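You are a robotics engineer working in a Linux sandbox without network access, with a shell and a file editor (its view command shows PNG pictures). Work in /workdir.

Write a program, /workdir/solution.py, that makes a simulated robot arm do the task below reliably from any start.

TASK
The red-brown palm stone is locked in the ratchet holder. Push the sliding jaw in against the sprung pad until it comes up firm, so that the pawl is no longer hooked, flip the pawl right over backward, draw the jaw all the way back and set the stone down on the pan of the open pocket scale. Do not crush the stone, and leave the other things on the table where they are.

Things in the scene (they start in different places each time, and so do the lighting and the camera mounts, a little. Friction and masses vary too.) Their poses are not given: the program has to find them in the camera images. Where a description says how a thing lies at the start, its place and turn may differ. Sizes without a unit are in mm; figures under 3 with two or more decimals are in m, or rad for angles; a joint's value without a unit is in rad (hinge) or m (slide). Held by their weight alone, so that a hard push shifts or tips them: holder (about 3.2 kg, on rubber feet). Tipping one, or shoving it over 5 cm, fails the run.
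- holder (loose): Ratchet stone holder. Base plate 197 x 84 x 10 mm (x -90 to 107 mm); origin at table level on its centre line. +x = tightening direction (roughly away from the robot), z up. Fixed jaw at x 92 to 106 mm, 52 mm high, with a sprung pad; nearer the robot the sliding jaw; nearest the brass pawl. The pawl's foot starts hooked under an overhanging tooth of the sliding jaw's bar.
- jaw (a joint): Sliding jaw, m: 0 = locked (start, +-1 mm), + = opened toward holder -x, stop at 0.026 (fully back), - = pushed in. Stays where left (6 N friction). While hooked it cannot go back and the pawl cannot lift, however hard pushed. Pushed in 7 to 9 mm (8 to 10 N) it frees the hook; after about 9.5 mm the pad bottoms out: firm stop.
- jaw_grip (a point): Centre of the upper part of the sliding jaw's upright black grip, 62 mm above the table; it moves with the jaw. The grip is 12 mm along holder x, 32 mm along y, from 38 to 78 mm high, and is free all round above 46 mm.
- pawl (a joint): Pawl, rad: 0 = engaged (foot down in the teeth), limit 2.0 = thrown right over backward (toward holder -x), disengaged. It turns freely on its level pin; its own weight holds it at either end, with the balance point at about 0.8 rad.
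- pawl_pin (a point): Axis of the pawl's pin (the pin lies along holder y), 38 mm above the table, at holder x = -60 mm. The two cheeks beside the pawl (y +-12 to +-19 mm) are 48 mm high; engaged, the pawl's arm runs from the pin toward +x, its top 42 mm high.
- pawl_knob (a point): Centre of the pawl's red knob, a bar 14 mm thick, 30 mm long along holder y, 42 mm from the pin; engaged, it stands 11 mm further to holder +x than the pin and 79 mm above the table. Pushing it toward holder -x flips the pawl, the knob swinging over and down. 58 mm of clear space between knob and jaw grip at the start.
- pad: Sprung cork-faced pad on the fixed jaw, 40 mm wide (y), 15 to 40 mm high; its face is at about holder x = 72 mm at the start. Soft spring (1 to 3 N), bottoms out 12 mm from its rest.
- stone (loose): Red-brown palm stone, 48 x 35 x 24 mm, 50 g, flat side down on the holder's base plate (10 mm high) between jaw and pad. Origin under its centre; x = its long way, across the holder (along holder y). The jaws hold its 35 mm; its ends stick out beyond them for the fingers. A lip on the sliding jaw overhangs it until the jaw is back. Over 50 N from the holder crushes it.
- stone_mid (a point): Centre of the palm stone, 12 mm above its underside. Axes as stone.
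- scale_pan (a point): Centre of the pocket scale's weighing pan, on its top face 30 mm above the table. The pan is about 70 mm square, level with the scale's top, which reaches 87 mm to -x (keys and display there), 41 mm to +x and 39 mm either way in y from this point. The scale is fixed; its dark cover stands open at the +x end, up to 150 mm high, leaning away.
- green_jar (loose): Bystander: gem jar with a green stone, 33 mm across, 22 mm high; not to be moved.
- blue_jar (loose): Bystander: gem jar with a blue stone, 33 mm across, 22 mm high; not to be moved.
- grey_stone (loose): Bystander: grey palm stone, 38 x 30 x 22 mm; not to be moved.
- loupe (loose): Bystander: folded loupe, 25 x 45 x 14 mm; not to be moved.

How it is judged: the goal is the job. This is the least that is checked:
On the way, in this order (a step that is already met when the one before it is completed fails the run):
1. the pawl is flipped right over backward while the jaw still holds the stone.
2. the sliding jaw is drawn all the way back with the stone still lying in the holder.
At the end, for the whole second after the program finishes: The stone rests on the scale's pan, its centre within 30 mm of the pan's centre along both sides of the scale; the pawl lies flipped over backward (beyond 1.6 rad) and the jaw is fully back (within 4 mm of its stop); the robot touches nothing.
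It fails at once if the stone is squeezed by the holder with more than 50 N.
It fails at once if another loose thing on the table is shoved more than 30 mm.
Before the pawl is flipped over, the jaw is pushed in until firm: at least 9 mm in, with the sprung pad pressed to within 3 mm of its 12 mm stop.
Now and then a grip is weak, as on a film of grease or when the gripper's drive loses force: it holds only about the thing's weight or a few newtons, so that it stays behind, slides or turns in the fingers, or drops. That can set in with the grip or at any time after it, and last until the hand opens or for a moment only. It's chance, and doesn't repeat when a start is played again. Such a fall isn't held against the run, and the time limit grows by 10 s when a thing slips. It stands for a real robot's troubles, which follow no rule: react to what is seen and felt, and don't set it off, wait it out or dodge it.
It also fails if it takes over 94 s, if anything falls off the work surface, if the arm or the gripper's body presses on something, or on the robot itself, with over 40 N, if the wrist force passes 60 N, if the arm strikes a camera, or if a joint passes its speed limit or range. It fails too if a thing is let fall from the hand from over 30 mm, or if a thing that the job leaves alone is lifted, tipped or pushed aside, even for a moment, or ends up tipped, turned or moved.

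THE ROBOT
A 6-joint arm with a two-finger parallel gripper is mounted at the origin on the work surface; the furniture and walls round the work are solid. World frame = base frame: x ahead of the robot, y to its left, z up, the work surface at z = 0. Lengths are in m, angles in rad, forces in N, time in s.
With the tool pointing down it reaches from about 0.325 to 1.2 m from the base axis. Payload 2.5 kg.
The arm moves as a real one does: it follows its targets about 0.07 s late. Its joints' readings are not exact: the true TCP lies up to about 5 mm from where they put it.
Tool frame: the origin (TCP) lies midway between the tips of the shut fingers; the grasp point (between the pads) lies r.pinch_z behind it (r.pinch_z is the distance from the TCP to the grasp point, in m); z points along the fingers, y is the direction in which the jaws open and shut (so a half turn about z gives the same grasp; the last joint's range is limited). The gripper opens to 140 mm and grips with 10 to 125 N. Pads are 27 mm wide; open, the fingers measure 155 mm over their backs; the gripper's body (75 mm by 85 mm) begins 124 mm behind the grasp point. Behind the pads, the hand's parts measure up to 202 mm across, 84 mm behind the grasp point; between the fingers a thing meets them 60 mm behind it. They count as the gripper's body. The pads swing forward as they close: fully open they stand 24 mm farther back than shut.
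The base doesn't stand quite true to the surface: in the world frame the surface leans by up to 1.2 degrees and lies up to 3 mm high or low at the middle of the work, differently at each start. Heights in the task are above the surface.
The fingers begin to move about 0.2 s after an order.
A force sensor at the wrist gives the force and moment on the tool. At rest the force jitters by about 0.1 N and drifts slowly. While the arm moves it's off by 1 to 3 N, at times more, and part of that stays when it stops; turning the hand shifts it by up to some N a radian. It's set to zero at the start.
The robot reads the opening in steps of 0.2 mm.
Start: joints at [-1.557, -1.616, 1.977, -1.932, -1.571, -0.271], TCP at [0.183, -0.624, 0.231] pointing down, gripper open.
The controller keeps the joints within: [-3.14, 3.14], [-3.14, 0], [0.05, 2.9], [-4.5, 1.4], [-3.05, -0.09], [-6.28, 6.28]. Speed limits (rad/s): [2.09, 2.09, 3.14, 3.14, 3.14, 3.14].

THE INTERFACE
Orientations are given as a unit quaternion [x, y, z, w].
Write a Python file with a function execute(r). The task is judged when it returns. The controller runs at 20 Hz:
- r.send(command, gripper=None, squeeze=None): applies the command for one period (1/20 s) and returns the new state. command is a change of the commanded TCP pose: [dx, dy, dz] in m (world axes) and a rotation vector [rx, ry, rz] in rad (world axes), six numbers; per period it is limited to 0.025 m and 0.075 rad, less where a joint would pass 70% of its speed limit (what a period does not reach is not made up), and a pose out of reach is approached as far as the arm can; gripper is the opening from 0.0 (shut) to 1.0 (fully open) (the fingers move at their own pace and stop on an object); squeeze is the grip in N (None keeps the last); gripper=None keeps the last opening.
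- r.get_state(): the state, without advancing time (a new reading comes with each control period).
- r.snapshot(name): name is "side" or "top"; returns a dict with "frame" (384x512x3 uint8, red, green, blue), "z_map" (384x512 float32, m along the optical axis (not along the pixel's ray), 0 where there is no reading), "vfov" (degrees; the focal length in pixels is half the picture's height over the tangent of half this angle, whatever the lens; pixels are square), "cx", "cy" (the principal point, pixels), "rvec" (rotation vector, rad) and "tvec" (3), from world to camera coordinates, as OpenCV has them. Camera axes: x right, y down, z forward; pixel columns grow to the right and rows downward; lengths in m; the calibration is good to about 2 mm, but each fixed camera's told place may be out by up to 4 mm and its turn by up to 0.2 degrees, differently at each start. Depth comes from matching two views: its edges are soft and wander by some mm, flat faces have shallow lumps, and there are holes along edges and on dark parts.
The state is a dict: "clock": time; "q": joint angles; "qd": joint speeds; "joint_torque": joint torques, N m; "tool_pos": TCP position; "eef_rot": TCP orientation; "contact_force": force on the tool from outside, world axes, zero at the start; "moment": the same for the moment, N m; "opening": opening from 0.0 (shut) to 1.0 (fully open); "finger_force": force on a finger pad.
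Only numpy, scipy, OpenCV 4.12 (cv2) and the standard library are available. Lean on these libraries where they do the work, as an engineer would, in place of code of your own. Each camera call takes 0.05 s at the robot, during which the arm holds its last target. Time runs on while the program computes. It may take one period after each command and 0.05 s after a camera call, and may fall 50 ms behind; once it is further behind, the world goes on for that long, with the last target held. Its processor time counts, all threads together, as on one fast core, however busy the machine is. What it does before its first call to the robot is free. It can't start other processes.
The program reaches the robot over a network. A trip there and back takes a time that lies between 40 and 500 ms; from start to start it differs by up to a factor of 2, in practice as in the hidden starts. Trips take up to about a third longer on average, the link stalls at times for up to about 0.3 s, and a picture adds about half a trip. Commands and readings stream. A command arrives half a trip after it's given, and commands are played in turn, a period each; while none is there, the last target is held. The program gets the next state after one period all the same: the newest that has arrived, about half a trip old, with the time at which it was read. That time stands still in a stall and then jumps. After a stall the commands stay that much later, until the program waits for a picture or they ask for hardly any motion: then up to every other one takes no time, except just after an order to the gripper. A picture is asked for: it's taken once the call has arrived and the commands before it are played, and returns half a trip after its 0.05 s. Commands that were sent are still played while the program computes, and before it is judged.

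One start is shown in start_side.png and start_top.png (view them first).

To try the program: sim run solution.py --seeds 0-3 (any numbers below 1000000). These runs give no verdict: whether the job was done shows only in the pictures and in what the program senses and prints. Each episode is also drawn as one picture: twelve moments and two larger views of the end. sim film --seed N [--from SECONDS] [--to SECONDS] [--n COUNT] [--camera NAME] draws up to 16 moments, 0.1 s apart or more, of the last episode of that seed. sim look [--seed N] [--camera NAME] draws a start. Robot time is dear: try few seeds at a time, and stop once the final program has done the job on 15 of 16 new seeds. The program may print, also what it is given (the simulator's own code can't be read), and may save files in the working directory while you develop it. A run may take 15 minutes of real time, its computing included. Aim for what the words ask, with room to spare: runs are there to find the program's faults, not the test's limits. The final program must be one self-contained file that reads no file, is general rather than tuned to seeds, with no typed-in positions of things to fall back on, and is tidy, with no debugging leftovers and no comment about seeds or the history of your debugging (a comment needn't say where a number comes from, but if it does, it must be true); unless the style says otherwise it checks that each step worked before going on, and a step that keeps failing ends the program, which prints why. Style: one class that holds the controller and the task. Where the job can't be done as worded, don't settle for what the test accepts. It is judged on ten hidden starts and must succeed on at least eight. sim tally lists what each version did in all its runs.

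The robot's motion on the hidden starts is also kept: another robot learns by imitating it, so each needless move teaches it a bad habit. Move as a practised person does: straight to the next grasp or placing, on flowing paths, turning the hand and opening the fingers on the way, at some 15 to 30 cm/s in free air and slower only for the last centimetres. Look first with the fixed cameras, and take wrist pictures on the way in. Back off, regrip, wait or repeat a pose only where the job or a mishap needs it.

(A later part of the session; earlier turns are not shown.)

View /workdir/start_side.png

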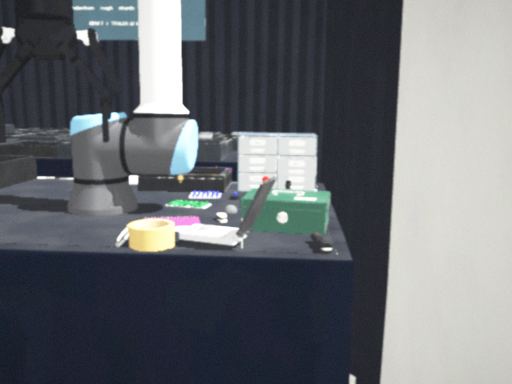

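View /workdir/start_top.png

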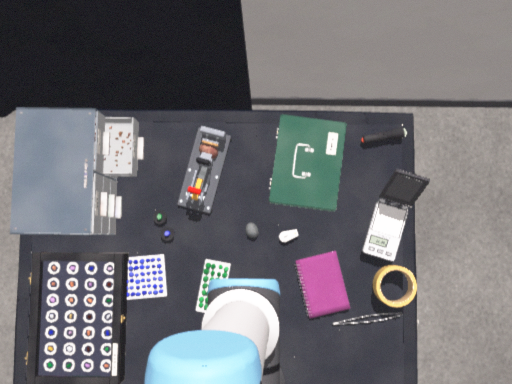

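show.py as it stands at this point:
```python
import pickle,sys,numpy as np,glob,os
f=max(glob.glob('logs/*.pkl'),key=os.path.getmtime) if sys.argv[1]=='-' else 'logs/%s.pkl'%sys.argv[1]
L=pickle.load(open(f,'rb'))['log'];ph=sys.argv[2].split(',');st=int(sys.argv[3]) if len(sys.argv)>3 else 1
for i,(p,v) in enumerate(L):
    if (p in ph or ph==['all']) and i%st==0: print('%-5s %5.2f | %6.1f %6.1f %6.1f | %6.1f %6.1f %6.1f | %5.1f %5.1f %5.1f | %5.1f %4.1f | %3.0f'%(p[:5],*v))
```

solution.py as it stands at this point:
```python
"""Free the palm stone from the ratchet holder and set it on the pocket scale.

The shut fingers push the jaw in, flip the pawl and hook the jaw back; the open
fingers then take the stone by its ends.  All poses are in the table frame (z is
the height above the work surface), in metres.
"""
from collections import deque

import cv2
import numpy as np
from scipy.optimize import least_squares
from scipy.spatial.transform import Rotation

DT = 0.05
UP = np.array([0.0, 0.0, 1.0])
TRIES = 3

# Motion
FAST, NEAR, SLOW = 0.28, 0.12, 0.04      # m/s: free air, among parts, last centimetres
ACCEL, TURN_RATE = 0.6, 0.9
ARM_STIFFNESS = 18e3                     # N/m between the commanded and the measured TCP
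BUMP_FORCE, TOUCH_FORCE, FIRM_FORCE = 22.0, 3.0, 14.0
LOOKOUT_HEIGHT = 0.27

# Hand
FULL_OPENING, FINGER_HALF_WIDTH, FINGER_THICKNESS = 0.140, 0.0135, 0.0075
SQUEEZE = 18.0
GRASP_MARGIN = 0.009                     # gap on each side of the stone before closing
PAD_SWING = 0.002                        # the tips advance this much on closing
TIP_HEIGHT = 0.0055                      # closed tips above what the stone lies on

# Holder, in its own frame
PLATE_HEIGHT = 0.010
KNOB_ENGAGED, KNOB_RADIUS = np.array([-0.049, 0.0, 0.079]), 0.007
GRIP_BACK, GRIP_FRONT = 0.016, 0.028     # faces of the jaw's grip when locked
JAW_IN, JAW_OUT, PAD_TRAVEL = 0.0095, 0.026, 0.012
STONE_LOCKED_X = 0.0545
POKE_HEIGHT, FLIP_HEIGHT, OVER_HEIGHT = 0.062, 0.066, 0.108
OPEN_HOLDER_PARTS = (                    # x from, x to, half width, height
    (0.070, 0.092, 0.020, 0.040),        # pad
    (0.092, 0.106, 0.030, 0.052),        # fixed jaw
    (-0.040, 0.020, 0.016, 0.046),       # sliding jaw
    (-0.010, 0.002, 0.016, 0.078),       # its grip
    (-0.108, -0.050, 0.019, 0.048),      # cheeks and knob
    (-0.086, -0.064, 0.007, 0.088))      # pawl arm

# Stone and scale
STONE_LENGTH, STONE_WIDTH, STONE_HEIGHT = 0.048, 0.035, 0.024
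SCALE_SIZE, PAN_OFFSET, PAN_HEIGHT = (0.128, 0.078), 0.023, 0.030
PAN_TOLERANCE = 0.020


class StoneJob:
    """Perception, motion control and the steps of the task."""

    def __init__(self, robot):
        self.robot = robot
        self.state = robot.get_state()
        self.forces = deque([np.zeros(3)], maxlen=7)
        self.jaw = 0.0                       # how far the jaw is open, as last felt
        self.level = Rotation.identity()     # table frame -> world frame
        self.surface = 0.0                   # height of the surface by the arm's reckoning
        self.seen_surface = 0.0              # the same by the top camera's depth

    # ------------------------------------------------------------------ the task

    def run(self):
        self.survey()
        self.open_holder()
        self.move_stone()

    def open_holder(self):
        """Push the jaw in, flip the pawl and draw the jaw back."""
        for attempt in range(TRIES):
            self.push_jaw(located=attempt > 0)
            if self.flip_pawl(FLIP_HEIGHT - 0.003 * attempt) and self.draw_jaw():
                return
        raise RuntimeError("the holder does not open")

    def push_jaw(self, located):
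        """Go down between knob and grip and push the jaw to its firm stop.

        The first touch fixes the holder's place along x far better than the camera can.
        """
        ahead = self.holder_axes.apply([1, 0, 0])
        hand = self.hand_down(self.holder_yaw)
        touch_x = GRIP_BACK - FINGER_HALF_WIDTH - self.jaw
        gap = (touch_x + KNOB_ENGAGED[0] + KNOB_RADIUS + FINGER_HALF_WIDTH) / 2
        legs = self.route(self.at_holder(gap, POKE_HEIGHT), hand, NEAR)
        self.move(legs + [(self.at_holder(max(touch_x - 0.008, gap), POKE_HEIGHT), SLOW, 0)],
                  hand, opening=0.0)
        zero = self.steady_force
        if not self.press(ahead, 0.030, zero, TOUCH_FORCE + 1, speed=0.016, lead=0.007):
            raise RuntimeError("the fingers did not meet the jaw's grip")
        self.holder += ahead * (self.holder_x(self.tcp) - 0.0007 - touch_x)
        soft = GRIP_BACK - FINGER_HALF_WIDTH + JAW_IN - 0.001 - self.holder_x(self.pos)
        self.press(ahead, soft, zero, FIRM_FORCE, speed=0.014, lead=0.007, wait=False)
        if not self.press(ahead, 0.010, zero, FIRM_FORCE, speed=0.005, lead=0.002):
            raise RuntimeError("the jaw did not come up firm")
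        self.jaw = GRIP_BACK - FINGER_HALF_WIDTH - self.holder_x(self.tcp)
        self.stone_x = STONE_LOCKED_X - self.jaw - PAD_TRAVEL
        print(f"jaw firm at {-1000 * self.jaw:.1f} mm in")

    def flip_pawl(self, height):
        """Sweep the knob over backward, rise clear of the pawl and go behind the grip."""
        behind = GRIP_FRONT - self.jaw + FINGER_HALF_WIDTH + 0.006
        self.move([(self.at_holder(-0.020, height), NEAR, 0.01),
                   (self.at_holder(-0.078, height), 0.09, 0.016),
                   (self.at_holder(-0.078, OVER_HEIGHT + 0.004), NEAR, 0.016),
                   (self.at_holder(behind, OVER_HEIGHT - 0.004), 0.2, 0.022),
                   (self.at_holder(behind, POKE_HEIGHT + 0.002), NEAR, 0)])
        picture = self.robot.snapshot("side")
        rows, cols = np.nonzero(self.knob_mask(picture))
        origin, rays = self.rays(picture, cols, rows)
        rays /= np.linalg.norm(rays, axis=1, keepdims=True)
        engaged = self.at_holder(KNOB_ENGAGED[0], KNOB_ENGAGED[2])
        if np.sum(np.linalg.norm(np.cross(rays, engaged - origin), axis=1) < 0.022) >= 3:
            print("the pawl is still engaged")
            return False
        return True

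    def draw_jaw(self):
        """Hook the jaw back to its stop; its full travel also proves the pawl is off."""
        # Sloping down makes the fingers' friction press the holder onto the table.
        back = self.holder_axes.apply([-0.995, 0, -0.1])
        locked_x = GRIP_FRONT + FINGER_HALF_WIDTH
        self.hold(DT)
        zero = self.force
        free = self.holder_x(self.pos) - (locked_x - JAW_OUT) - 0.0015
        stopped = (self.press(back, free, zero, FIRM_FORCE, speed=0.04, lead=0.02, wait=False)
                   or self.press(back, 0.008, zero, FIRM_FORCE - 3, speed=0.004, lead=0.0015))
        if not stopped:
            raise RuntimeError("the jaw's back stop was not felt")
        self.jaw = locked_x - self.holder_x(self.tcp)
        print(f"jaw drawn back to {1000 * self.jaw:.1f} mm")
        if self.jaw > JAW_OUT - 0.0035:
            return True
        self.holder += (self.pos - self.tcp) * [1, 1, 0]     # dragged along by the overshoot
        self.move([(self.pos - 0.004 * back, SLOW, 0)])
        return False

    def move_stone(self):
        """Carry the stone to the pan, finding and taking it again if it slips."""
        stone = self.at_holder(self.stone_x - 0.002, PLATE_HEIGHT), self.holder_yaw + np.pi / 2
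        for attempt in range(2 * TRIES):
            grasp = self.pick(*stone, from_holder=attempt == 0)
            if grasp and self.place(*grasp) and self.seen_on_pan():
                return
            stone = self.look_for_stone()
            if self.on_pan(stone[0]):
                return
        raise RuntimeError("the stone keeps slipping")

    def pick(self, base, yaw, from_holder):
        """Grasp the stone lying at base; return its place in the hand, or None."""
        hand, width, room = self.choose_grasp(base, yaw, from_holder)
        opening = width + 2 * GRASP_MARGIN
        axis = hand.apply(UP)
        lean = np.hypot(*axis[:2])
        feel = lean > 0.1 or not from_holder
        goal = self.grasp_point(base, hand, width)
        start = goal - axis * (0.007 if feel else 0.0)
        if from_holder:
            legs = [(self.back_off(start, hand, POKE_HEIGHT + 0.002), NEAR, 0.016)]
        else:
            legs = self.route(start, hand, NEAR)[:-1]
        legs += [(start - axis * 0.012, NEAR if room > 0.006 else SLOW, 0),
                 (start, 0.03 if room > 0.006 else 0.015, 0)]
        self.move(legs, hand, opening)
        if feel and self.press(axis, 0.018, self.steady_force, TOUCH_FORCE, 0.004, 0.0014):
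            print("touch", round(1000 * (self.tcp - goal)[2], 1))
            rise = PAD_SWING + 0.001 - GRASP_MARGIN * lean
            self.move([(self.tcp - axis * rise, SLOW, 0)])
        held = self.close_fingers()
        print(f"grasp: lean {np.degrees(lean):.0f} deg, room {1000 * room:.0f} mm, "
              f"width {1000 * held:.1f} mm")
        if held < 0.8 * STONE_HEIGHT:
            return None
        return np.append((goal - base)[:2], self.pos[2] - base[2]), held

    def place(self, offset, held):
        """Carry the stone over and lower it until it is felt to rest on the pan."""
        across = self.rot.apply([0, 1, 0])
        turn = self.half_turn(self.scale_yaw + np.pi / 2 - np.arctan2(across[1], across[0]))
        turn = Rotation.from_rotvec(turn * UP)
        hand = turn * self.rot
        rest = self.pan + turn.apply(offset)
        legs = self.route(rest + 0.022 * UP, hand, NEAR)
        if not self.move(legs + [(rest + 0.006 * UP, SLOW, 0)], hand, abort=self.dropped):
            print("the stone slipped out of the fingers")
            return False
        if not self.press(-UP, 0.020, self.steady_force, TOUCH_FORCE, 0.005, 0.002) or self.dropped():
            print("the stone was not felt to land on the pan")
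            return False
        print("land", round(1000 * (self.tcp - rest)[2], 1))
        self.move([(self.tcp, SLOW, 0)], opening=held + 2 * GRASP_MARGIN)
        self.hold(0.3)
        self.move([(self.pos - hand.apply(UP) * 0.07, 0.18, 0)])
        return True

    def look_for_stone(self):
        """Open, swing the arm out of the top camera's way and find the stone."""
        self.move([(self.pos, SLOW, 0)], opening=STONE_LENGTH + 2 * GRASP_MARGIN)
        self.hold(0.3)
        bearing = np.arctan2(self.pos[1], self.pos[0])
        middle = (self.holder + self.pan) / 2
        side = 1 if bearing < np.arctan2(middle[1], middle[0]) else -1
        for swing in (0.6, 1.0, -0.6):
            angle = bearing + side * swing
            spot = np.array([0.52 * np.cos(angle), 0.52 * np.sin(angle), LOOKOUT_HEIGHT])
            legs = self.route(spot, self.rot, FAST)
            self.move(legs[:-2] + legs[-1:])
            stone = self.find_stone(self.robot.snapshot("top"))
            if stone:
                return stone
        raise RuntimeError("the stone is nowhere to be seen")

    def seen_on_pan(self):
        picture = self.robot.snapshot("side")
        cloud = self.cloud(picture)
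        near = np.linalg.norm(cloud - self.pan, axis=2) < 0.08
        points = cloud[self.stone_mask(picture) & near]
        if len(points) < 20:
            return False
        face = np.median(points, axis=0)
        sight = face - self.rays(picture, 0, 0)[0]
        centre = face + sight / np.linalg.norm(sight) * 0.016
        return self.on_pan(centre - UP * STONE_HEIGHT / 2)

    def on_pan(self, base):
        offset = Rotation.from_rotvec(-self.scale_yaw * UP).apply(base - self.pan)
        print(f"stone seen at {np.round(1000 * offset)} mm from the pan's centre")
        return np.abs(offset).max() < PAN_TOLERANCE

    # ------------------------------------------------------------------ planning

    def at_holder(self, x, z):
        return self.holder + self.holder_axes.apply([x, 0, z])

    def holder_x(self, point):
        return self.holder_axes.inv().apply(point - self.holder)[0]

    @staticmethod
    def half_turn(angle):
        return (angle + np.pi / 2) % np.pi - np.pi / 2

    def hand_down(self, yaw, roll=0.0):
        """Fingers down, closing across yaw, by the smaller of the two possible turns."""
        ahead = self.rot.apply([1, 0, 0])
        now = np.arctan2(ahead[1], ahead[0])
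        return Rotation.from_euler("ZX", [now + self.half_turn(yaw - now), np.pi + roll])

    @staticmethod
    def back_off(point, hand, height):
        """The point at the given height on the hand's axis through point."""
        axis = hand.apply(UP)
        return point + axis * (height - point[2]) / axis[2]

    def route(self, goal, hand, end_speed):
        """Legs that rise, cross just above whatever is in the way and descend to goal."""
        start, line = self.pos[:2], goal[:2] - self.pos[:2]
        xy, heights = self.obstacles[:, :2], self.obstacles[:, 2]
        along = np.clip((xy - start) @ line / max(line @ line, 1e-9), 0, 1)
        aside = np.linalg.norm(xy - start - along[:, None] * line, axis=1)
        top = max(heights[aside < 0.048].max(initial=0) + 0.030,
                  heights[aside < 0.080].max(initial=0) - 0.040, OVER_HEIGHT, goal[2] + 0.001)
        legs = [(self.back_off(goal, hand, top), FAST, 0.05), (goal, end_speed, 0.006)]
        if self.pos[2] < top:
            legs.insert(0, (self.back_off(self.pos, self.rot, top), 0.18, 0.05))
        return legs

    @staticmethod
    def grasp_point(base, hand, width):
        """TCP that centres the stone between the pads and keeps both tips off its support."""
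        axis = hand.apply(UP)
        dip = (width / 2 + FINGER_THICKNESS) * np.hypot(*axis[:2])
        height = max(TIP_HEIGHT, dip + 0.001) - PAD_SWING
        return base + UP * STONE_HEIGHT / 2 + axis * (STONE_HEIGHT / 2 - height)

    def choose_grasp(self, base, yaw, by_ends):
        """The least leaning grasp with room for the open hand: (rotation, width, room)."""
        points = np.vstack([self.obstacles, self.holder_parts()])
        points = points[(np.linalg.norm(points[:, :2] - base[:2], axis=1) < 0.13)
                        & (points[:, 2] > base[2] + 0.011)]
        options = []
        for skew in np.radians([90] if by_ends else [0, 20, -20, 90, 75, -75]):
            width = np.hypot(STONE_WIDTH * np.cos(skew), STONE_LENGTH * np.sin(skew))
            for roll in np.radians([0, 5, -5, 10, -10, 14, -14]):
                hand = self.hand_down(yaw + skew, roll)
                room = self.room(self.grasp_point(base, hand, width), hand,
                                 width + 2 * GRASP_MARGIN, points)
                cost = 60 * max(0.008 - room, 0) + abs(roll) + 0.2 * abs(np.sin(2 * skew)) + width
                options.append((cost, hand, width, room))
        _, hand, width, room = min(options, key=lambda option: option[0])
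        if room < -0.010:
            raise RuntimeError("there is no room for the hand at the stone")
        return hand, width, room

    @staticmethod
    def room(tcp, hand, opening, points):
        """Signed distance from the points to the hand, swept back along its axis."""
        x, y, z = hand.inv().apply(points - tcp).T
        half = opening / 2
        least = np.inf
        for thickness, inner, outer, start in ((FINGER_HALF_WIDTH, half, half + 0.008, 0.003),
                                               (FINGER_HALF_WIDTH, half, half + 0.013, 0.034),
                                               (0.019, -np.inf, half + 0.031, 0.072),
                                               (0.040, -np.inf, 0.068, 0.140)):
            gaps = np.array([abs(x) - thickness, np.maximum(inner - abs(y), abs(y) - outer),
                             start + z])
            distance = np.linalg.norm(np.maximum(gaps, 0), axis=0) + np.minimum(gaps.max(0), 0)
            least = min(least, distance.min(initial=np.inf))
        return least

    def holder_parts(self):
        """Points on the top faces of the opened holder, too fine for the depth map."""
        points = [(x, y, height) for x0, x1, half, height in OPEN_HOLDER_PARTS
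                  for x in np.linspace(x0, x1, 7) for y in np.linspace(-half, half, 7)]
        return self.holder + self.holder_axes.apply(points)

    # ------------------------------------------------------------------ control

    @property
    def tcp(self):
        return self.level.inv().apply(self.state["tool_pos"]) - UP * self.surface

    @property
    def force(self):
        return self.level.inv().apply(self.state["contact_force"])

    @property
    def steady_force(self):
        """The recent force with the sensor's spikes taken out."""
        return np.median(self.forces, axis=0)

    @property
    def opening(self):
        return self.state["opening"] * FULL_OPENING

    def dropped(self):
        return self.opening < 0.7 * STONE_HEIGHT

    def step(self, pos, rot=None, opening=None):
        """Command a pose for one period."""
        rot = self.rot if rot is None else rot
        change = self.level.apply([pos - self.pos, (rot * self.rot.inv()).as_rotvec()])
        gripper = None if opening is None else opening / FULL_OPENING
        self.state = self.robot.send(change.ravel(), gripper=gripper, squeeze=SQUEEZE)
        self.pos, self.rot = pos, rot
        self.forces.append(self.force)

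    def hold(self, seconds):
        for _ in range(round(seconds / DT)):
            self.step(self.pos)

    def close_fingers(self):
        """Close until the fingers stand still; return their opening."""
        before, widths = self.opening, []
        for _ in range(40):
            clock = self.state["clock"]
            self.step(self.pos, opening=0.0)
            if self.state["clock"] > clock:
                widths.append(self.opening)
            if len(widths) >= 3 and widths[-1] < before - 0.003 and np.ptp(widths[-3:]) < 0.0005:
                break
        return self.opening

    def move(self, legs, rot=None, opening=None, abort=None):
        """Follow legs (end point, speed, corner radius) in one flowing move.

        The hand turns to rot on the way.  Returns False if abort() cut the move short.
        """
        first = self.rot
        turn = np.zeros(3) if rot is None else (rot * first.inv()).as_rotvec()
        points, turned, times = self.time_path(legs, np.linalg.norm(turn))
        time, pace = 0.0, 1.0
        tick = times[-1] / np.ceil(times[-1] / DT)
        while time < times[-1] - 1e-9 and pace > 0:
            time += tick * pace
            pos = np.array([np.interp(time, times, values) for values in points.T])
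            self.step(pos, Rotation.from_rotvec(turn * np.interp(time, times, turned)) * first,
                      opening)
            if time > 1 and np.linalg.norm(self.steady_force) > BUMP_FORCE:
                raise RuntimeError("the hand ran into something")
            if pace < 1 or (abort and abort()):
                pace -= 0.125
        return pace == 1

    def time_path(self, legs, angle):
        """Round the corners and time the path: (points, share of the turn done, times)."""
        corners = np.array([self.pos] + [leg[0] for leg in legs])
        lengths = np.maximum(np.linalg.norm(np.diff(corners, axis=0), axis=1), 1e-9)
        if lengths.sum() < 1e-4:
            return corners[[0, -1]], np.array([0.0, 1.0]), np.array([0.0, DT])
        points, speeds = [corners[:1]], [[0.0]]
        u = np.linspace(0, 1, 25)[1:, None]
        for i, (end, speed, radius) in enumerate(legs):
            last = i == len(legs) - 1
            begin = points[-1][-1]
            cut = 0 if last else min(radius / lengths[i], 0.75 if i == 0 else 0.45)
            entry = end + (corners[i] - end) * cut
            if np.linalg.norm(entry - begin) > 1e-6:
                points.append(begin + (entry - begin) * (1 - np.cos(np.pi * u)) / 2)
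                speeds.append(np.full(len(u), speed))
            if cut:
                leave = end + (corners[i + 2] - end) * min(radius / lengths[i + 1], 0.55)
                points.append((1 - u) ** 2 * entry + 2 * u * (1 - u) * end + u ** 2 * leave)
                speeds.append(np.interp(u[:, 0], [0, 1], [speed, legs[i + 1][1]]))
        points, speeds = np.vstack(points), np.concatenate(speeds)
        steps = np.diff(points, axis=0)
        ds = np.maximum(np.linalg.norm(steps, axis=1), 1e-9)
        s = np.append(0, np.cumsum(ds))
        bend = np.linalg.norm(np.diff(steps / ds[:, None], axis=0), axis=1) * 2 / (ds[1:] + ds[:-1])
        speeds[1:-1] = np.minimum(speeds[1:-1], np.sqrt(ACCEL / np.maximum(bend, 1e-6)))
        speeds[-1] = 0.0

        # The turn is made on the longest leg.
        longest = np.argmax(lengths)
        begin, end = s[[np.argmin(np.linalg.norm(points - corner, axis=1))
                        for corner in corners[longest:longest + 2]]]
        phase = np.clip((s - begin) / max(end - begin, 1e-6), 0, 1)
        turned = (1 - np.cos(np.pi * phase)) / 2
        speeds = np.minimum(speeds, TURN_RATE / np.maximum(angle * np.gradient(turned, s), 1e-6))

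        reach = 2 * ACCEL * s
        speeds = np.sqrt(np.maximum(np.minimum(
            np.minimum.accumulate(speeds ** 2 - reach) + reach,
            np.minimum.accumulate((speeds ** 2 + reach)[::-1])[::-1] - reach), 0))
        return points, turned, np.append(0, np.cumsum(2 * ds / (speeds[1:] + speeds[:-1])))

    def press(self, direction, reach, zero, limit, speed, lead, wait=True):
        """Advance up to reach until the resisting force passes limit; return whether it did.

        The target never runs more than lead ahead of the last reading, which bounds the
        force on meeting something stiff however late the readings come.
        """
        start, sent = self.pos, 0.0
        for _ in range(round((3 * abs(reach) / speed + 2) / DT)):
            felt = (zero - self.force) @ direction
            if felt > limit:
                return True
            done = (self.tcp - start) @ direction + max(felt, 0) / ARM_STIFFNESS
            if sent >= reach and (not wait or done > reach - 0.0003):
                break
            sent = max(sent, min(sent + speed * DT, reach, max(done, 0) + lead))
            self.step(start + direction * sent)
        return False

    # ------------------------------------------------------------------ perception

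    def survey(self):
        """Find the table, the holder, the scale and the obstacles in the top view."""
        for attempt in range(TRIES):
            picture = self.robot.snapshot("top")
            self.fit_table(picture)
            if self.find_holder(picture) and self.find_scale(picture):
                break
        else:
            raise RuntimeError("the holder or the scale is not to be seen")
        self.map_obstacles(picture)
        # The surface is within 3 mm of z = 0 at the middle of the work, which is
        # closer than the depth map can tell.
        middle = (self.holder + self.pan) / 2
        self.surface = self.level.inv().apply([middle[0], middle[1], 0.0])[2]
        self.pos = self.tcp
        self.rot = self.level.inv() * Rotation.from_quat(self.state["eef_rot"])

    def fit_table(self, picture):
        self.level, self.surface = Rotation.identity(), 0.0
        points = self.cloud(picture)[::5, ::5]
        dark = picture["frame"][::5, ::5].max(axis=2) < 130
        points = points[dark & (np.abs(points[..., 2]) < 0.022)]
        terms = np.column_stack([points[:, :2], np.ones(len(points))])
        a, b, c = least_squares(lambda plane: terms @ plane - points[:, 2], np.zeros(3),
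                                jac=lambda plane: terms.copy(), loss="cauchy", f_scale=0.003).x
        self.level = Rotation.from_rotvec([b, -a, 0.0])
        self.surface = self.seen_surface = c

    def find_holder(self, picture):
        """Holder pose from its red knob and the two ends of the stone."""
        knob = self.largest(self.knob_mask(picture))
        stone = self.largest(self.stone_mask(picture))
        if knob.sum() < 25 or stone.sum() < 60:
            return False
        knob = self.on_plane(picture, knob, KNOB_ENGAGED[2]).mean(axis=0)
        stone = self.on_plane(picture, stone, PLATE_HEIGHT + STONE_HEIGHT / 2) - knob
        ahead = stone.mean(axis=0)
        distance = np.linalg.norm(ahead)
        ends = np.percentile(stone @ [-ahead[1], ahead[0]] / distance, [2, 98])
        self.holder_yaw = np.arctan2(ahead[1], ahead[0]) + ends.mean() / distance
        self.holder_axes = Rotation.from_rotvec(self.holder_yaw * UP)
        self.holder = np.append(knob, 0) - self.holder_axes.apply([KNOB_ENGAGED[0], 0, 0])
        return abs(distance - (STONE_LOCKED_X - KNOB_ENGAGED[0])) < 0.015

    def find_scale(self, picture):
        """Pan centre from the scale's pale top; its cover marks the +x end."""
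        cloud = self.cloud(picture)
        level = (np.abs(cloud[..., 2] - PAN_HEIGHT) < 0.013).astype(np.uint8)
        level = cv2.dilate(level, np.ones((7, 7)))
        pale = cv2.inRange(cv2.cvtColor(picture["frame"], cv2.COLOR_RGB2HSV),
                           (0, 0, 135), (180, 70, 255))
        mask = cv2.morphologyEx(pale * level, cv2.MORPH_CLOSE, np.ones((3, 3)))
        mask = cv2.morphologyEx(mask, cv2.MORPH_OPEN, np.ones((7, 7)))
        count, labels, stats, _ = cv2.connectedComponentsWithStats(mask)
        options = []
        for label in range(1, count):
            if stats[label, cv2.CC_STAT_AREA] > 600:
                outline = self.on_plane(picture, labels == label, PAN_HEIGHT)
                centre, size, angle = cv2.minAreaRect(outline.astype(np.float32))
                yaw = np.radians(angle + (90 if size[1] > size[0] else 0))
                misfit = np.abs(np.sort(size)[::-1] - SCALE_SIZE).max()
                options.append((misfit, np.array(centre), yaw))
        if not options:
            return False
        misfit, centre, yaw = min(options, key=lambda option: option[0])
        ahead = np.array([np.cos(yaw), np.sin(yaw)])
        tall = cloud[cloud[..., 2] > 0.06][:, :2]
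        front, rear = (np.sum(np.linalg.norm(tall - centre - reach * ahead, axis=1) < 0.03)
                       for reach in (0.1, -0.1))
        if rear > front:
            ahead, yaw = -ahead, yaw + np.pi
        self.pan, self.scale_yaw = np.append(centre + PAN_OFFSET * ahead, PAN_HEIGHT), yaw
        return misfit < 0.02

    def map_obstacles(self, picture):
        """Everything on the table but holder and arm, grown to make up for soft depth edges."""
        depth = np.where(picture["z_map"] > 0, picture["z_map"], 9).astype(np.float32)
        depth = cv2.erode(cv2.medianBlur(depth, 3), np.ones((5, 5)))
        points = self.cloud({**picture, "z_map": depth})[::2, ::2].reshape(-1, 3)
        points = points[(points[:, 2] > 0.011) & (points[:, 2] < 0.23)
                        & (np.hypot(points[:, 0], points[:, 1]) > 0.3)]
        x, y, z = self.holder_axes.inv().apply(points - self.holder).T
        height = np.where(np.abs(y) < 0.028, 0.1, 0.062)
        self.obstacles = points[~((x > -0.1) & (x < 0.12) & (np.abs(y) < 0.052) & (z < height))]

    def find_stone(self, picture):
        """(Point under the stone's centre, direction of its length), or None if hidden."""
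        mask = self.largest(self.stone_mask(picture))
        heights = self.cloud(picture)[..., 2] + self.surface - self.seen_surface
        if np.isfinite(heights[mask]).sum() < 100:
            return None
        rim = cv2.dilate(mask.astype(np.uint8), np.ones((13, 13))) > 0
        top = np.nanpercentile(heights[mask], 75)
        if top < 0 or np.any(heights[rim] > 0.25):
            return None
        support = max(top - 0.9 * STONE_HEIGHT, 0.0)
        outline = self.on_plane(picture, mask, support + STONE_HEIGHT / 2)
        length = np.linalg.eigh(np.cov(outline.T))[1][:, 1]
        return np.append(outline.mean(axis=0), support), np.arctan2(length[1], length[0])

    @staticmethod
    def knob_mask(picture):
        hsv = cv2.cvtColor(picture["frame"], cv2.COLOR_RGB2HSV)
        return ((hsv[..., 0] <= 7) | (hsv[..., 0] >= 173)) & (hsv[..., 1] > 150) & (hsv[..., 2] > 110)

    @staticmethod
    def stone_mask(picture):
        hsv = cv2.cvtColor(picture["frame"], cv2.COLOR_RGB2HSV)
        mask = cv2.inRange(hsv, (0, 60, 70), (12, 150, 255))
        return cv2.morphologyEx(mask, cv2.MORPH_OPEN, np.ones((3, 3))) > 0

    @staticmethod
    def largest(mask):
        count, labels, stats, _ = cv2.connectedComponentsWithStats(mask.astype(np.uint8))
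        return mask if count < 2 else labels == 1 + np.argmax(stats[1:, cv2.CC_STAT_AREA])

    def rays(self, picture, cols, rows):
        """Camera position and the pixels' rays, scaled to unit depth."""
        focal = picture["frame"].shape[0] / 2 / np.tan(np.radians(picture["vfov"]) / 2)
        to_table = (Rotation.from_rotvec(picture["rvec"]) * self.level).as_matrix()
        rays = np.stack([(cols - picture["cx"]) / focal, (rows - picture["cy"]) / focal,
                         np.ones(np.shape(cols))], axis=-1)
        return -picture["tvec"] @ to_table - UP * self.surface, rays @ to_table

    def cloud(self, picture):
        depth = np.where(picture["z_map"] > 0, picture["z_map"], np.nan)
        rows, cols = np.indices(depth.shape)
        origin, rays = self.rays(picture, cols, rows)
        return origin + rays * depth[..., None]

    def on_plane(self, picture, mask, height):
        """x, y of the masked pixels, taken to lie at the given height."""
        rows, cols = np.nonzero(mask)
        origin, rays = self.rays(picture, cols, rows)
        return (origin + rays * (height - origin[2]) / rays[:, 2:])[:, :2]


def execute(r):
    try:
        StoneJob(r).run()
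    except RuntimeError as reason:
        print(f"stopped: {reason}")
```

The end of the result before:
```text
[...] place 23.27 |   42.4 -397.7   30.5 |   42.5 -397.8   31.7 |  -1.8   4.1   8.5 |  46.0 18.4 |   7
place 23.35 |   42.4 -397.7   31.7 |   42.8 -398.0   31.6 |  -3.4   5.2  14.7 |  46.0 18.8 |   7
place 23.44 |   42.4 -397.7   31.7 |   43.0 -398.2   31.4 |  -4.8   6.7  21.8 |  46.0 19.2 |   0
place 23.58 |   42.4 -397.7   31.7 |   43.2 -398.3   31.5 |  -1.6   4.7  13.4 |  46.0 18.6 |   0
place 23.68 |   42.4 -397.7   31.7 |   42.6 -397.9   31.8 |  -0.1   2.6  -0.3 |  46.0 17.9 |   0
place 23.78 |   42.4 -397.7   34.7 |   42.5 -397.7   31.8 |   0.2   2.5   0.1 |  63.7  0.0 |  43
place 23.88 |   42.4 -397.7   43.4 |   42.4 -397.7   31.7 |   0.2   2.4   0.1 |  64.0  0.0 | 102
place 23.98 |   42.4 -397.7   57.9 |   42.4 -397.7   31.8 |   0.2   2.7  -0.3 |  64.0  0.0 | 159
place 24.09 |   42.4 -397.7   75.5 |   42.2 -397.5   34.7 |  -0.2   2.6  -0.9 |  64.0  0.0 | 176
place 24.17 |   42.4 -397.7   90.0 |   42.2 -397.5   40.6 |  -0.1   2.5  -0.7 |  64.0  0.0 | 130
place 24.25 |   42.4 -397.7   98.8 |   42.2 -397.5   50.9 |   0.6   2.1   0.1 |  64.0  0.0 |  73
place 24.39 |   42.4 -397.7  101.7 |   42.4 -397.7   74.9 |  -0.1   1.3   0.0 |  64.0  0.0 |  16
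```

```bash
cd /workdir; cat > ed.py <<'E'
s=open('solution.py').read()
def between(a,b,new):
    global s
    i=s.index(a);j=s.index(b,i);s=s[:i]+new+s[j:]
def rep(a,b):
    global s
    assert s.count(a)==1,a
    s=s.replace(a,b)
def save(): open('solution.py','w').write(s)
E
cat > edit2.py <<'E'
from ed import *
rep('''ARM_STIFFNESS = 18e3                     # N/m between the commanded and the measured TCP
''','')
between('        start, sent = self.pos, 0.0','    # ------------------------------------------------------------------ perception','''        start, sent, patience = self.pos, 0.0, 20 if wait else 0
        for _ in range(round((4 * abs(reach) / speed + 2) / DT)):
            if (zero - self.force) @ direction > limit:
                return True
            if sent >= reach:
                if patience == 0:
                    break
                patience -= 1
            done = max((self.tcp - start) @ direction, 0)
            sent = max(sent, min(sent + speed * DT, reach, done + lead))
            self.step(start + direction * sent)
        return False

''')
rep('speed=0.005, lead=0.002)','speed=0.005, lead=0.0025)')
rep('speed=0.004, lead=0.0015)','speed=0.004, lead=0.003)')
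rep('TOUCH_FORCE, 0.004, 0.0014)','TOUCH_FORCE, 0.0025, 0.0008)')
rep('TOUCH_FORCE, 0.005, 0.002)','TOUCH_FORCE, 0.004, 0.0017)')
rep('PAD_SWING = 0.002  ','PAD_SWING = 0.0027 ')
rep('height = max(TIP_HEIGHT, dip + 0.001) - PAD_SWING','height = max(TIP_HEIGHT, dip + 0.001) - 0.0016')
rep('print("touch", round(1000 * (self.tcp - goal)[2], 1))','print("touch err", round(1000 * (self.tcp - base)[2] + 4.2, 1))')
rep('rest + 0.006 * UP','rest + 0.005 * UP')
save()
E
python3 edit2.py; sed 's/feel = lean > 0.1 or not from_holder/feel = True/' solution.py | cat - tail_log.py > dev.py; sim run dev.py --seeds 2-6 | grep -v '^    \['
```

```text
seed 2: ran (28.37 s)
  peaks (forces smoothed over 0.04 s; joint_speed as a share of its limit): {'wrist_N': 32.68, 'joint_speed': 0.33}
  printed:
    jaw firm at 11.7 mm in
    jaw drawn back to 27.8 mm
    touch err 0.8
    grasp: lean 0 deg, room 14 mm, width 45.9 mm
    land 1.2
    stone seen at [-4.  1. -5.] mm from the pan's centre
    key 516_139 yaw -6 dx -1.6 seen-prior -1.7
seed 3: ran (29.03 s)
  peaks (forces smoothed over 0.04 s; joint_speed as a share of its limit): {'wrist_N': 28.61, 'joint_speed': 0.45}
  printed:
    jaw firm at 13.5 mm in
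    jaw drawn back to 25.4 mm
    touch err 0.6
    grasp: lean 0 deg, room 13 mm, width 45.7 mm
    land -0.7
    stone seen at [ -0.   8. -12.] mm from the pan's centre
    key 516_90 yaw 21 dx 3.6 seen-prior 0.7
seed 4: ran (26.09 s)
  peaks (forces smoothed over 0.04 s; joint_speed as a share of its limit): {'wrist_N': 29.27, 'joint_speed': 0.34}
  printed:
    jaw firm at 14.0 mm in
    jaw drawn back to 25.6 mm
    touch err 5.7
    grasp: lean 0 deg, room 13 mm, width 45.9 mm
    land 0.2
    stone seen at [-4. -3. -3.] mm from the pan's centre
    key 517_158 yaw -18 dx 3.0 seen-prior -0.3
seed 5: ran (29.31 s)
  peaks (forces smoothed over 0.04 s; joint_speed as a share of its limit): {'wrist_N': 26.21, 'joint_speed': 0.35}
  printed:
    jaw firm at 12.8 mm in
    jaw drawn back to 26.1 mm
    touch err 1.1
    grasp: lean 0 deg, room 13 mm, width 45.9 mm
    land -0.6
    stone seen at [-5. -1. -5.] mm from the pan's centre
    key 507_111 yaw -21 dx 1.5 seen-prior 8.4
seed 6: ran (29.6 s)
  peaks (forces smoothed over 0.04 s; joint_speed as a share of its limit): {'wrist_N': 32.43, 'joint_speed': 0.35}
  printed:
    jaw firm at 13.9 mm in
    jaw drawn back to 25.6 mm
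    touch err 5.3
    grasp: lean 0 deg, room 9 mm, width 45.7 mm
    land -0.3
    stone seen at [ 1. -6.  0.] mm from the pan's centre
    key 506_175 yaw -2 dx -0.5 seen-prior 5.4
seed 2 drawn, picture: /workdir/pics/film_16_2.png
seed 3 drawn, picture: /workdir/pics/film_16_3.png
seed 4 drawn, picture: /workdir/pics/film_16_4.png
seed 5 drawn, picture: /workdir/pics/film_16_5.png
seed 6 drawn, picture: /workdir/pics/film_16_6.png
5 run
```

```bash
cd /workdir; cat > spk.py <<'E'
import pickle,glob,numpy as np
from scipy.ndimage import median_filter
np.set_printoptions(precision=1,suppress=True,linewidth=200)
for f in glob.glob('logs/*.pkl'):
    L=pickle.load(open(f,'rb'))['log'];A=np.array([v for p,v in L]);F=A[:,7:10];d=np.linalg.norm(F-median_filter(F,(11,1)),axis=1)
    free=(A[:,6]>45)&(median_filter(A[:,11],1)<.3)|((A[:,6]>45)&(A[:,10]>40))
    print(f,'max free',np.linalg.norm(F[free],axis=1).max().round(1),'stall',np.diff(A[:,0]).max().round(2))
    for i in np.nonzero(free&(d>3.2))[0]: print('   ',L[i][0],A[i,0].round(2),d[i-2:i+3],A[i,12].round())
E
python3 spk.py; sed 's/TIP_HEIGHT = 0.0055/TIP_HEIGHT = 0.015/' solution.py | cat - tail_log.py > dev.py; sim run dev.py --seeds 3 | grep -v '^    \['
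cat solution.py tail_log.py > dev.py; sim run dev.py --seeds 7;  python3 show.py - pick,place 2 | head -90
```

```text
logs/517_158.pkl max free 3.2 stall 0.38
logs/516_90.pkl max free 2.9 stall 0.47
logs/485_78.pkl max free 4.0 stall 0.42
logs/506_175.pkl max free 7.1 stall 0.58
    push_jaw 1.21 [0.3 0.3 3.4 6.2 1.8] 278.0
    push_jaw 1.24 [0.3 3.4 6.2 1.8 7. ] 278.0
    push_jaw 1.36 [6.2 1.8 7.  3.2 1.4] 278.0
    push_jaw 1.41 [1.8 7.  3.2 1.4 1.4] 278.0
logs/499_146.pkl max free 7.6 stall 0.43
    push_jaw 1.92 [2.2 1.4 8.1 3.6 1. ] 278.0
    push_jaw 1.98 [1.4 8.1 3.6 1.  1.6] 278.0
    push_jaw 18.58 [ 1.6  1.1 15.2 10.8] 67.0
    push_jaw 18.62 [ 1.1 15.2 10.8] 538.0
logs/507_111.pkl max free 7.4 stall 0.59
    push_jaw 2.49 [1.1 1.8 7.2 3.4 1.7] 277.0
    push_jaw 2.54 [1.8 7.2 3.4 1.7 1. ] 277.0
    place 23.22 [1.2 1.2 6.6 3.  1.7] 277.0
logs/516_139.pkl max free 2.9 stall 0.44
seed 3: ran (22.0 s)
  peaks (forces smoothed over 0.04 s; joint_speed as a share of its limit): {'wrist_N': 28.61, 'joint_speed': 0.45}
  printed:
    jaw firm at 13.5 mm in
    jaw drawn back to 25.4 mm
    grasp: lean 0 deg, room 13 mm, width 38.5 mm
    land -0.9
    stone seen at [  1.  10. -13.] mm from the pan's centre
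    key 516_90 yaw 21 dx 3.6 seen-prior 0.7
seed 3 drawn, picture: /workdir/pics/film_17_3.png
1 run
seed 7: ran (25.87 s)
  peaks (forces smoothed over 0.04 s; joint_speed as a share of its limit): {'wrist_N': 31.13, 'joint_speed': 0.36}
  printed:
    [0.0 push_jaw]
    jaw firm at 14.2 mm in
    [7.0 flip_pawl]
    [9.7 draw_jaw]
    jaw drawn back to 24.8 mm
    [12.3 pick]
    touch err 12.1
    grasp: lean 14 deg, room -4 mm, width 43.3 mm
    [18.1 place]
    land 2.6
    stone seen at [-6.  3. -3.] mm from the pan's centre
    key 502_200 yaw 6 dx -0.2 seen-prior 7.3
seed 7 drawn, picture: /workdir/pics/film_18_7.png
1 run
pick  12.40 |   14.3   -0.2   59.3 |   16.4   -0.1   60.5 |  11.8   1.3   1.1 |  -0.0  6.4 |  15
pick  12.46 |   19.9   -1.6   59.9 |   16.3   -0.1   60.5 |  11.4   1.1   0.6 |  -0.0  6.2 |  72
pick  12.62 |   29.5   -4.1   61.1 |   15.8   -0.1   60.4 |  12.2   1.1   1.2 |  -0.0  6.6 | 100
pick  12.70 |   38.4   -6.3   62.1 |   15.8   -0.1   60.4 |   7.8   2.1   3.4 |  -0.0  4.7 |  95
pick  12.80 |   47.9   -8.3   61.4 |   17.7   -0.9   59.9 |  -2.1   2.5  -0.3 |   0.0  0.0 |  88
pick  12.91 |   52.9   -8.3   56.6 |   26.6   -2.8   60.7 |  -1.6   2.6   1.1 |  18.1  0.0 |  69
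pick  12.99 |   54.3   -7.3   51.4 |   34.3   -4.9   61.6 |  -1.1   0.9   0.2 |  39.0  0.0 |  50
pick  13.06 |   54.4   -6.3   47.3 |   40.7   -6.7   62.0 |  -1.6  -3.0   1.0 |  55.6  0.0 |  40
pick  13.20 |   54.4   -5.4   43.5 |   51.7   -9.0   58.6 |  -0.5  -0.7  -0.0 |  66.0  0.0 |  39
pick  13.31 |   54.4   -4.4   39.7 |   54.2   -7.8   52.9 |  -0.4  -0.3  -0.2 |  66.0  0.0 |  39
pick  13.40 |   54.4   -3.5   36.1 |   54.4   -6.7   48.7 |  -1.6  -0.1  -0.1 |  66.0  0.0 |  37
pick  13.50 |   54.4   -3.1   34.5 |   54.4   -5.7   44.8 |  -1.1   0.5   0.2 |  66.0  0.0 |  15
pick  13.61 |   54.4   -2.8   33.0 |   54.4   -4.7   40.8 |  -1.0   0.5  -0.3 |  66.0  0.0 |  15
pick  13.71 |   54.4   -2.4   31.6 |   54.4   -3.8   37.0 |  -1.4   0.2  -0.5 |  66.0  0.0 |  15
pick  13.81 |   54.4   -2.0   30.2 |   54.3   -3.2   34.8 |  -1.0   0.1   0.3 |  66.0  0.0 |  15
pick  13.91 |   54.4   -1.7   28.8 |   54.4   -2.8   33.4 |  -1.2   0.4   0.1 |  66.0  0.0 |  15
pick  13.98 |   54.4   -1.3   27.3 |   54.4   -2.6   32.3 |  -1.1   0.4  -0.1 |  66.0  0.0 |  15
pick  14.11 |   54.4   -1.0   25.9 |   54.4   -2.1   30.6 |  -1.0   0.2  -0.1 |  66.0  0.0 |  15
pick  14.22 |   54.4   -0.6   24.5 |   54.4   -1.7   29.0 |  -1.6   0.4   0.5 |  66.0  0.0 |  15
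pick  14.30 |   54.4   -0.5   23.8 |   54.4   -1.5   27.8 |  -1.4   0.2   0.1 |  66.0  0.0 |   3
pick  14.41 |   54.4   -0.4   23.6 |   54.4   -1.1   26.3 |  -0.9   0.3   0.2 |  66.0  0.0 |   3
pick  14.52 |   54.4   -0.3   23.4 |   54.4   -0.7   24.8 |  -1.4   0.4  -0.1 |  66.0  0.0 |   3
pick  14.60 |   54.4   -0.3   23.2 |   54.4   -0.5   23.9 |  -1.3   0.4  -0.2 |  66.0  0.0 |   1
pick  14.71 |   54.4   -0.3   23.0 |   54.4   -0.4   23.6 |  -1.3  -0.0   0.1 |  66.0  0.0 |   3
pick  14.80 |   54.4   -0.2   22.8 |   54.4   -0.4   23.4 |  -1.1   0.3   0.2 |  66.0  0.0 |   3
pick  14.90 |   54.4   -0.1   22.6 |   54.4   -0.3   23.2 |  -1.1   0.4   0.2 |  66.0  0.0 |   3
pick  15.01 |   54.4   -0.1   22.3 |   54.4   -0.2   23.0 |  -1.0   0.1   0.1 |  66.0  0.0 |   2
pick  15.09 |   54.4   -0.0   22.1 |   54.4   -0.2   22.8 |  -1.1   0.1   0.4 |  66.0  0.0 |   2
pick  15.20 |   54.4    0.0   21.9 |   54.4   -0.1   22.5 |  -0.9   0.3   0.0 |  66.0  0.0 |   2
pick  15.31 |   54.4    0.1   21.7 |   54.4   -0.1   22.3 |  -1.0   0.2   0.2 |  66.0  0.0 |   1
pick  15.41 |   54.4    0.1   21.5 |   54.4   -0.0   22.1 |  -1.4   0.2   0.2 |  66.0  0.0 |   2
pick  15.51 |   54.4    0.2   21.2 |   54.4    0.0   21.8 |  -1.3   0.3   0.2 |  66.0  0.0 |   3
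pick  15.61 |   54.4    0.3   21.0 |   54.4    0.1   21.7 |  -1.3   0.3   0.1 |  66.0  0.0 |   3
pick  15.71 |   54.4    0.3   20.8 |   54.4    0.1   21.4 |  -0.9   0.4   0.0 |  66.0  0.0 |   2
pick  15.80 |   54.4    0.4   20.5 |   54.4    0.2   21.2 |  -1.2   0.3   0.0 |  66.0  0.0 |   2
pick  15.91 |   54.4    0.4   20.3 |   54.4    0.3   20.9 |  -1.1   0.4   0.3 |  66.0  0.0 |   2
pick  16.01 |   54.4    0.5   20.1 |   54.4    0.3   20.7 |  -1.3   0.5   0.2 |  66.0  0.0 |   2
pick  16.10 |   54.4    0.5   19.9 |   54.4    0.4   20.5 |  -1.5   0.3   0.3 |  66.0  0.0 |   2
pick  16.22 |   54.4    0.6   19.6 |   54.4    0.4   20.2 |  -1.3   0.3   0.1 |  66.0  0.0 |   2
pick  16.30 |   54.4    0.7   19.4 |   54.4    0.5   20.0 |  -1.4   0.5   0.2 |  66.0  0.0 |   2
pick  16.41 |   54.4    0.7   19.2 |   54.4    0.5   19.8 |  -1.1   0.3   0.2 |  66.0  0.0 |   2
pick  16.51 |   54.4    0.8   19.0 |   54.4    0.6   19.6 |  -1.1   0.5   0.3 |  66.0  0.0 |   3
pick  16.61 |   54.4    0.8   18.7 |   54.4    0.7   19.4 |  -1.1   0.5   0.0 |  66.0  0.0 |   2
pick  16.67 |   54.4    0.9   18.5 |   54.4    0.7   19.2 |  -1.1   0.4   0.2 |  66.0  0.0 |   3
pick  16.80 |   54.4    0.9   18.4 |   54.4    0.8   19.0 |  -1.1   0.4   0.2 |  66.0  0.0 |   2
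pick  16.89 |   54.4    1.0   18.1 |   54.4    0.8   18.7 |  -1.1   0.2   0.0 |  66.0  0.0 |   3
pick  17.01 |   54.4    1.0   17.9 |   54.4    0.9   18.5 |  -1.0   0.2   0.2 |  66.0  0.0 |   3
pick  17.08 |   54.4    1.1   17.7 |   54.4    0.9   18.4 |  -1.0   0.3   0.0 |  66.0  0.0 |   2
pick  17.21 |   54.4    1.1   17.5 |   54.5    1.0   18.1 |  -1.2  -0.2   1.2 |  66.0  0.5 |   2
pick  17.30 |   54.4    1.2   17.2 |   54.5    1.0   17.9 |  -2.9  -0.7   4.9 |  66.0  2.3 |   2
pick  17.40 |   54.5    0.7   18.9 |   54.6    1.0   17.8 |  -5.2  -1.5   8.5 |  66.0  4.2 |  25
pick  17.48 |   54.5    0.6   19.4 |   54.6    1.0   17.7 |  -6.8  -2.3  11.6 |  66.0  5.7 |   0
pick  17.61 |   54.5    0.6   19.4 |   54.6    0.9   17.8 |  -5.2  -0.9   7.7 |  66.0  3.9 |   0
pick  17.69 |   54.5    0.6   19.4 |   54.5    0.7   18.9 |  -1.2   0.1   0.2 |  66.0  0.0 |   0
pick  17.77 |   54.5    0.6   19.4 |   54.6    0.6   19.4 |  -1.1   0.3   0.1 |  66.0  0.0 |   0
pick  17.88 |   54.5    0.6   19.4 |   54.5    0.6   19.4 |  -1.3   0.3  -0.1 |  66.0  0.0 |   0
pick  18.01 |   54.5    0.6   19.4 |   54.7    0.6   19.5 |  -2.4   0.3   4.5 |  43.3 17.4 |   0
pick  18.10 |   54.5    0.6   19.4 |   54.7    0.6   19.6 |  -2.1   0.3   3.7 |  43.3 17.2 |   0
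place 18.19 |   54.5   -0.1   22.3 |   54.7    0.6   19.6 |  -2.1   0.4   3.6 |  43.3 17.2 |  44
place 18.31 |   54.5   -2.3   31.0 |   54.7    0.6   19.6 |  -2.0   0.1   3.7 |  43.3 17.2 | 105
place 18.41 |   54.5   -5.9   45.5 |   54.6    0.6   19.8 |  -1.1   0.5  -0.5 |  43.3 17.3 | 163
place 18.50 |   54.5  -10.2   62.9 |   54.2   -0.1   22.4 |  -1.0   0.4  -0.9 |  43.3 17.3 | 179
place 18.59 |   54.5  -14.6   80.3 |   54.2   -2.0   29.9 |  -1.0   0.5  -1.9 |  43.3 17.3 | 179
place 18.72 |   54.3  -19.4   97.8 |   54.2   -6.5   47.8 |  -1.8   0.6  -0.7 |  43.3 17.3 | 185
place 18.80 |   52.5  -28.0  114.8 |   54.4  -10.1   62.4 |  -0.2   0.6   0.2 |  43.3 17.3 | 189
place 18.90 |   48.9  -39.9  126.9 |   54.5  -14.5   79.9 |  -1.9   0.4   0.3 |  43.3 17.3 | 172
place 18.99 |   43.4  -55.2  134.3 |   54.3  -19.1   96.0 |  -0.9   1.0  -0.9 |  43.3 17.3 | 186
place 19.09 |   35.4  -75.3  137.0 |   52.8  -27.2  113.0 |   0.5   0.6   0.1 |  43.3 17.3 | 231
place 19.21 |   25.2 -100.2  137.0 |   48.8  -41.0  127.5 |  -0.2   0.3  -0.4 |  43.3 17.3 | 277
place 19.31 |   14.6 -126.0  137.0 |   43.1  -56.7  134.6 |  -1.1  -0.1   0.2 |  43.3 17.3 | 279
place 19.41 |    4.0 -151.9  137.0 |   34.9  -77.2  137.1 |  -1.4  -0.3   0.0 |  43.3 17.3 | 279
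place 19.50 |   -6.6 -177.7  137.0 |   25.5  -99.8  137.1 |  -2.3   0.6  -1.3 |  43.3 17.3 | 279
place 19.60 |  -17.2 -203.5  137.0 |   14.9 -125.6  137.0 |  -0.0   0.1  -0.2 |  43.3 17.3 | 279
place 19.72 |  -27.8 -229.4  137.0 |    2.5 -155.7  137.0 |  -0.5  -0.1  -0.1 |  43.3 17.3 | 279
place 19.81 |  -38.3 -255.2  137.0 |   -7.2 -179.4  137.0 |  -1.3  -0.0   0.0 |  43.3 17.3 | 279
place 19.87 |  -48.9 -281.0  137.0 |  -13.4 -194.5  137.0 |  -0.2   1.7  -0.8 |  43.3 17.3 | 279
place 20.01 |  -59.5 -306.9  137.0 |  -28.4 -231.1  137.0 |  -1.5  -0.3  -0.5 |  43.3 17.3 | 279
place 20.07 |  -70.1 -332.7  137.0 |  -35.4 -248.3  137.0 |  -0.8   0.6   0.4 |  43.3 17.3 | 279
place 20.19 |  -80.7 -358.5  137.0 |  -47.8 -278.4  137.0 |   0.3   1.5   0.6 |  43.3 17.3 | 279
place 20.31 |  -91.3 -384.4  137.0 |  -60.1 -308.6  137.0 |  -1.8   0.9   0.4 |  43.3 17.3 | 279
place 20.37 | -101.9 -410.2  137.0 |  -66.3 -323.6  137.0 |  -1.2   1.7  -0.5 |  43.3 17.3 | 279
place 20.48 | -112.5 -436.0  137.0 |  -78.7 -353.8  137.0 |  -1.7   0.2   0.1 |  43.3 17.3 | 279
place 20.58 | -123.1 -461.9  137.0 |  -89.3 -379.6  137.0 |  -1.2  -0.8  -0.5 |  43.3 17.3 | 279
place 20.69 | -133.5 -487.2  137.0 | -100.7 -407.6  137.0 |  -1.2  -0.1  -0.5 |  43.3 17.3 | 269
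place 20.78 | -142.2 -508.5  136.4 | -110.5 -431.3  137.0 |  -0.4   0.0   0.6 |  43.3 17.3 | 215
place 20.89 | -148.6 -523.6  132.1 | -121.9 -459.2  137.0 |  -1.4   1.9  -0.1 |  43.3 17.3 | 155
place 21.01 | -152.6 -532.3  124.4 | -133.9 -488.5  137.0 |  -0.6   0.5   0.0 |  43.3 17.3 | 118
place 21.10 | -154.7 -536.2  113.1 | -141.6 -507.4  136.4 |  -0.8   0.3   0.7 |  43.3 17.3 | 127
place 21.20 | -155.1 -535.4   99.4 | -147.9 -522.3  132.6 |  -0.8  -1.4   0.2 |  43.3 17.3 | 134
place 21.31 | -154.6 -532.6   87.6 | -152.4 -532.2  124.5 |  -0.6  -0.4  -0.3 |  43.3 17.3 | 120
```

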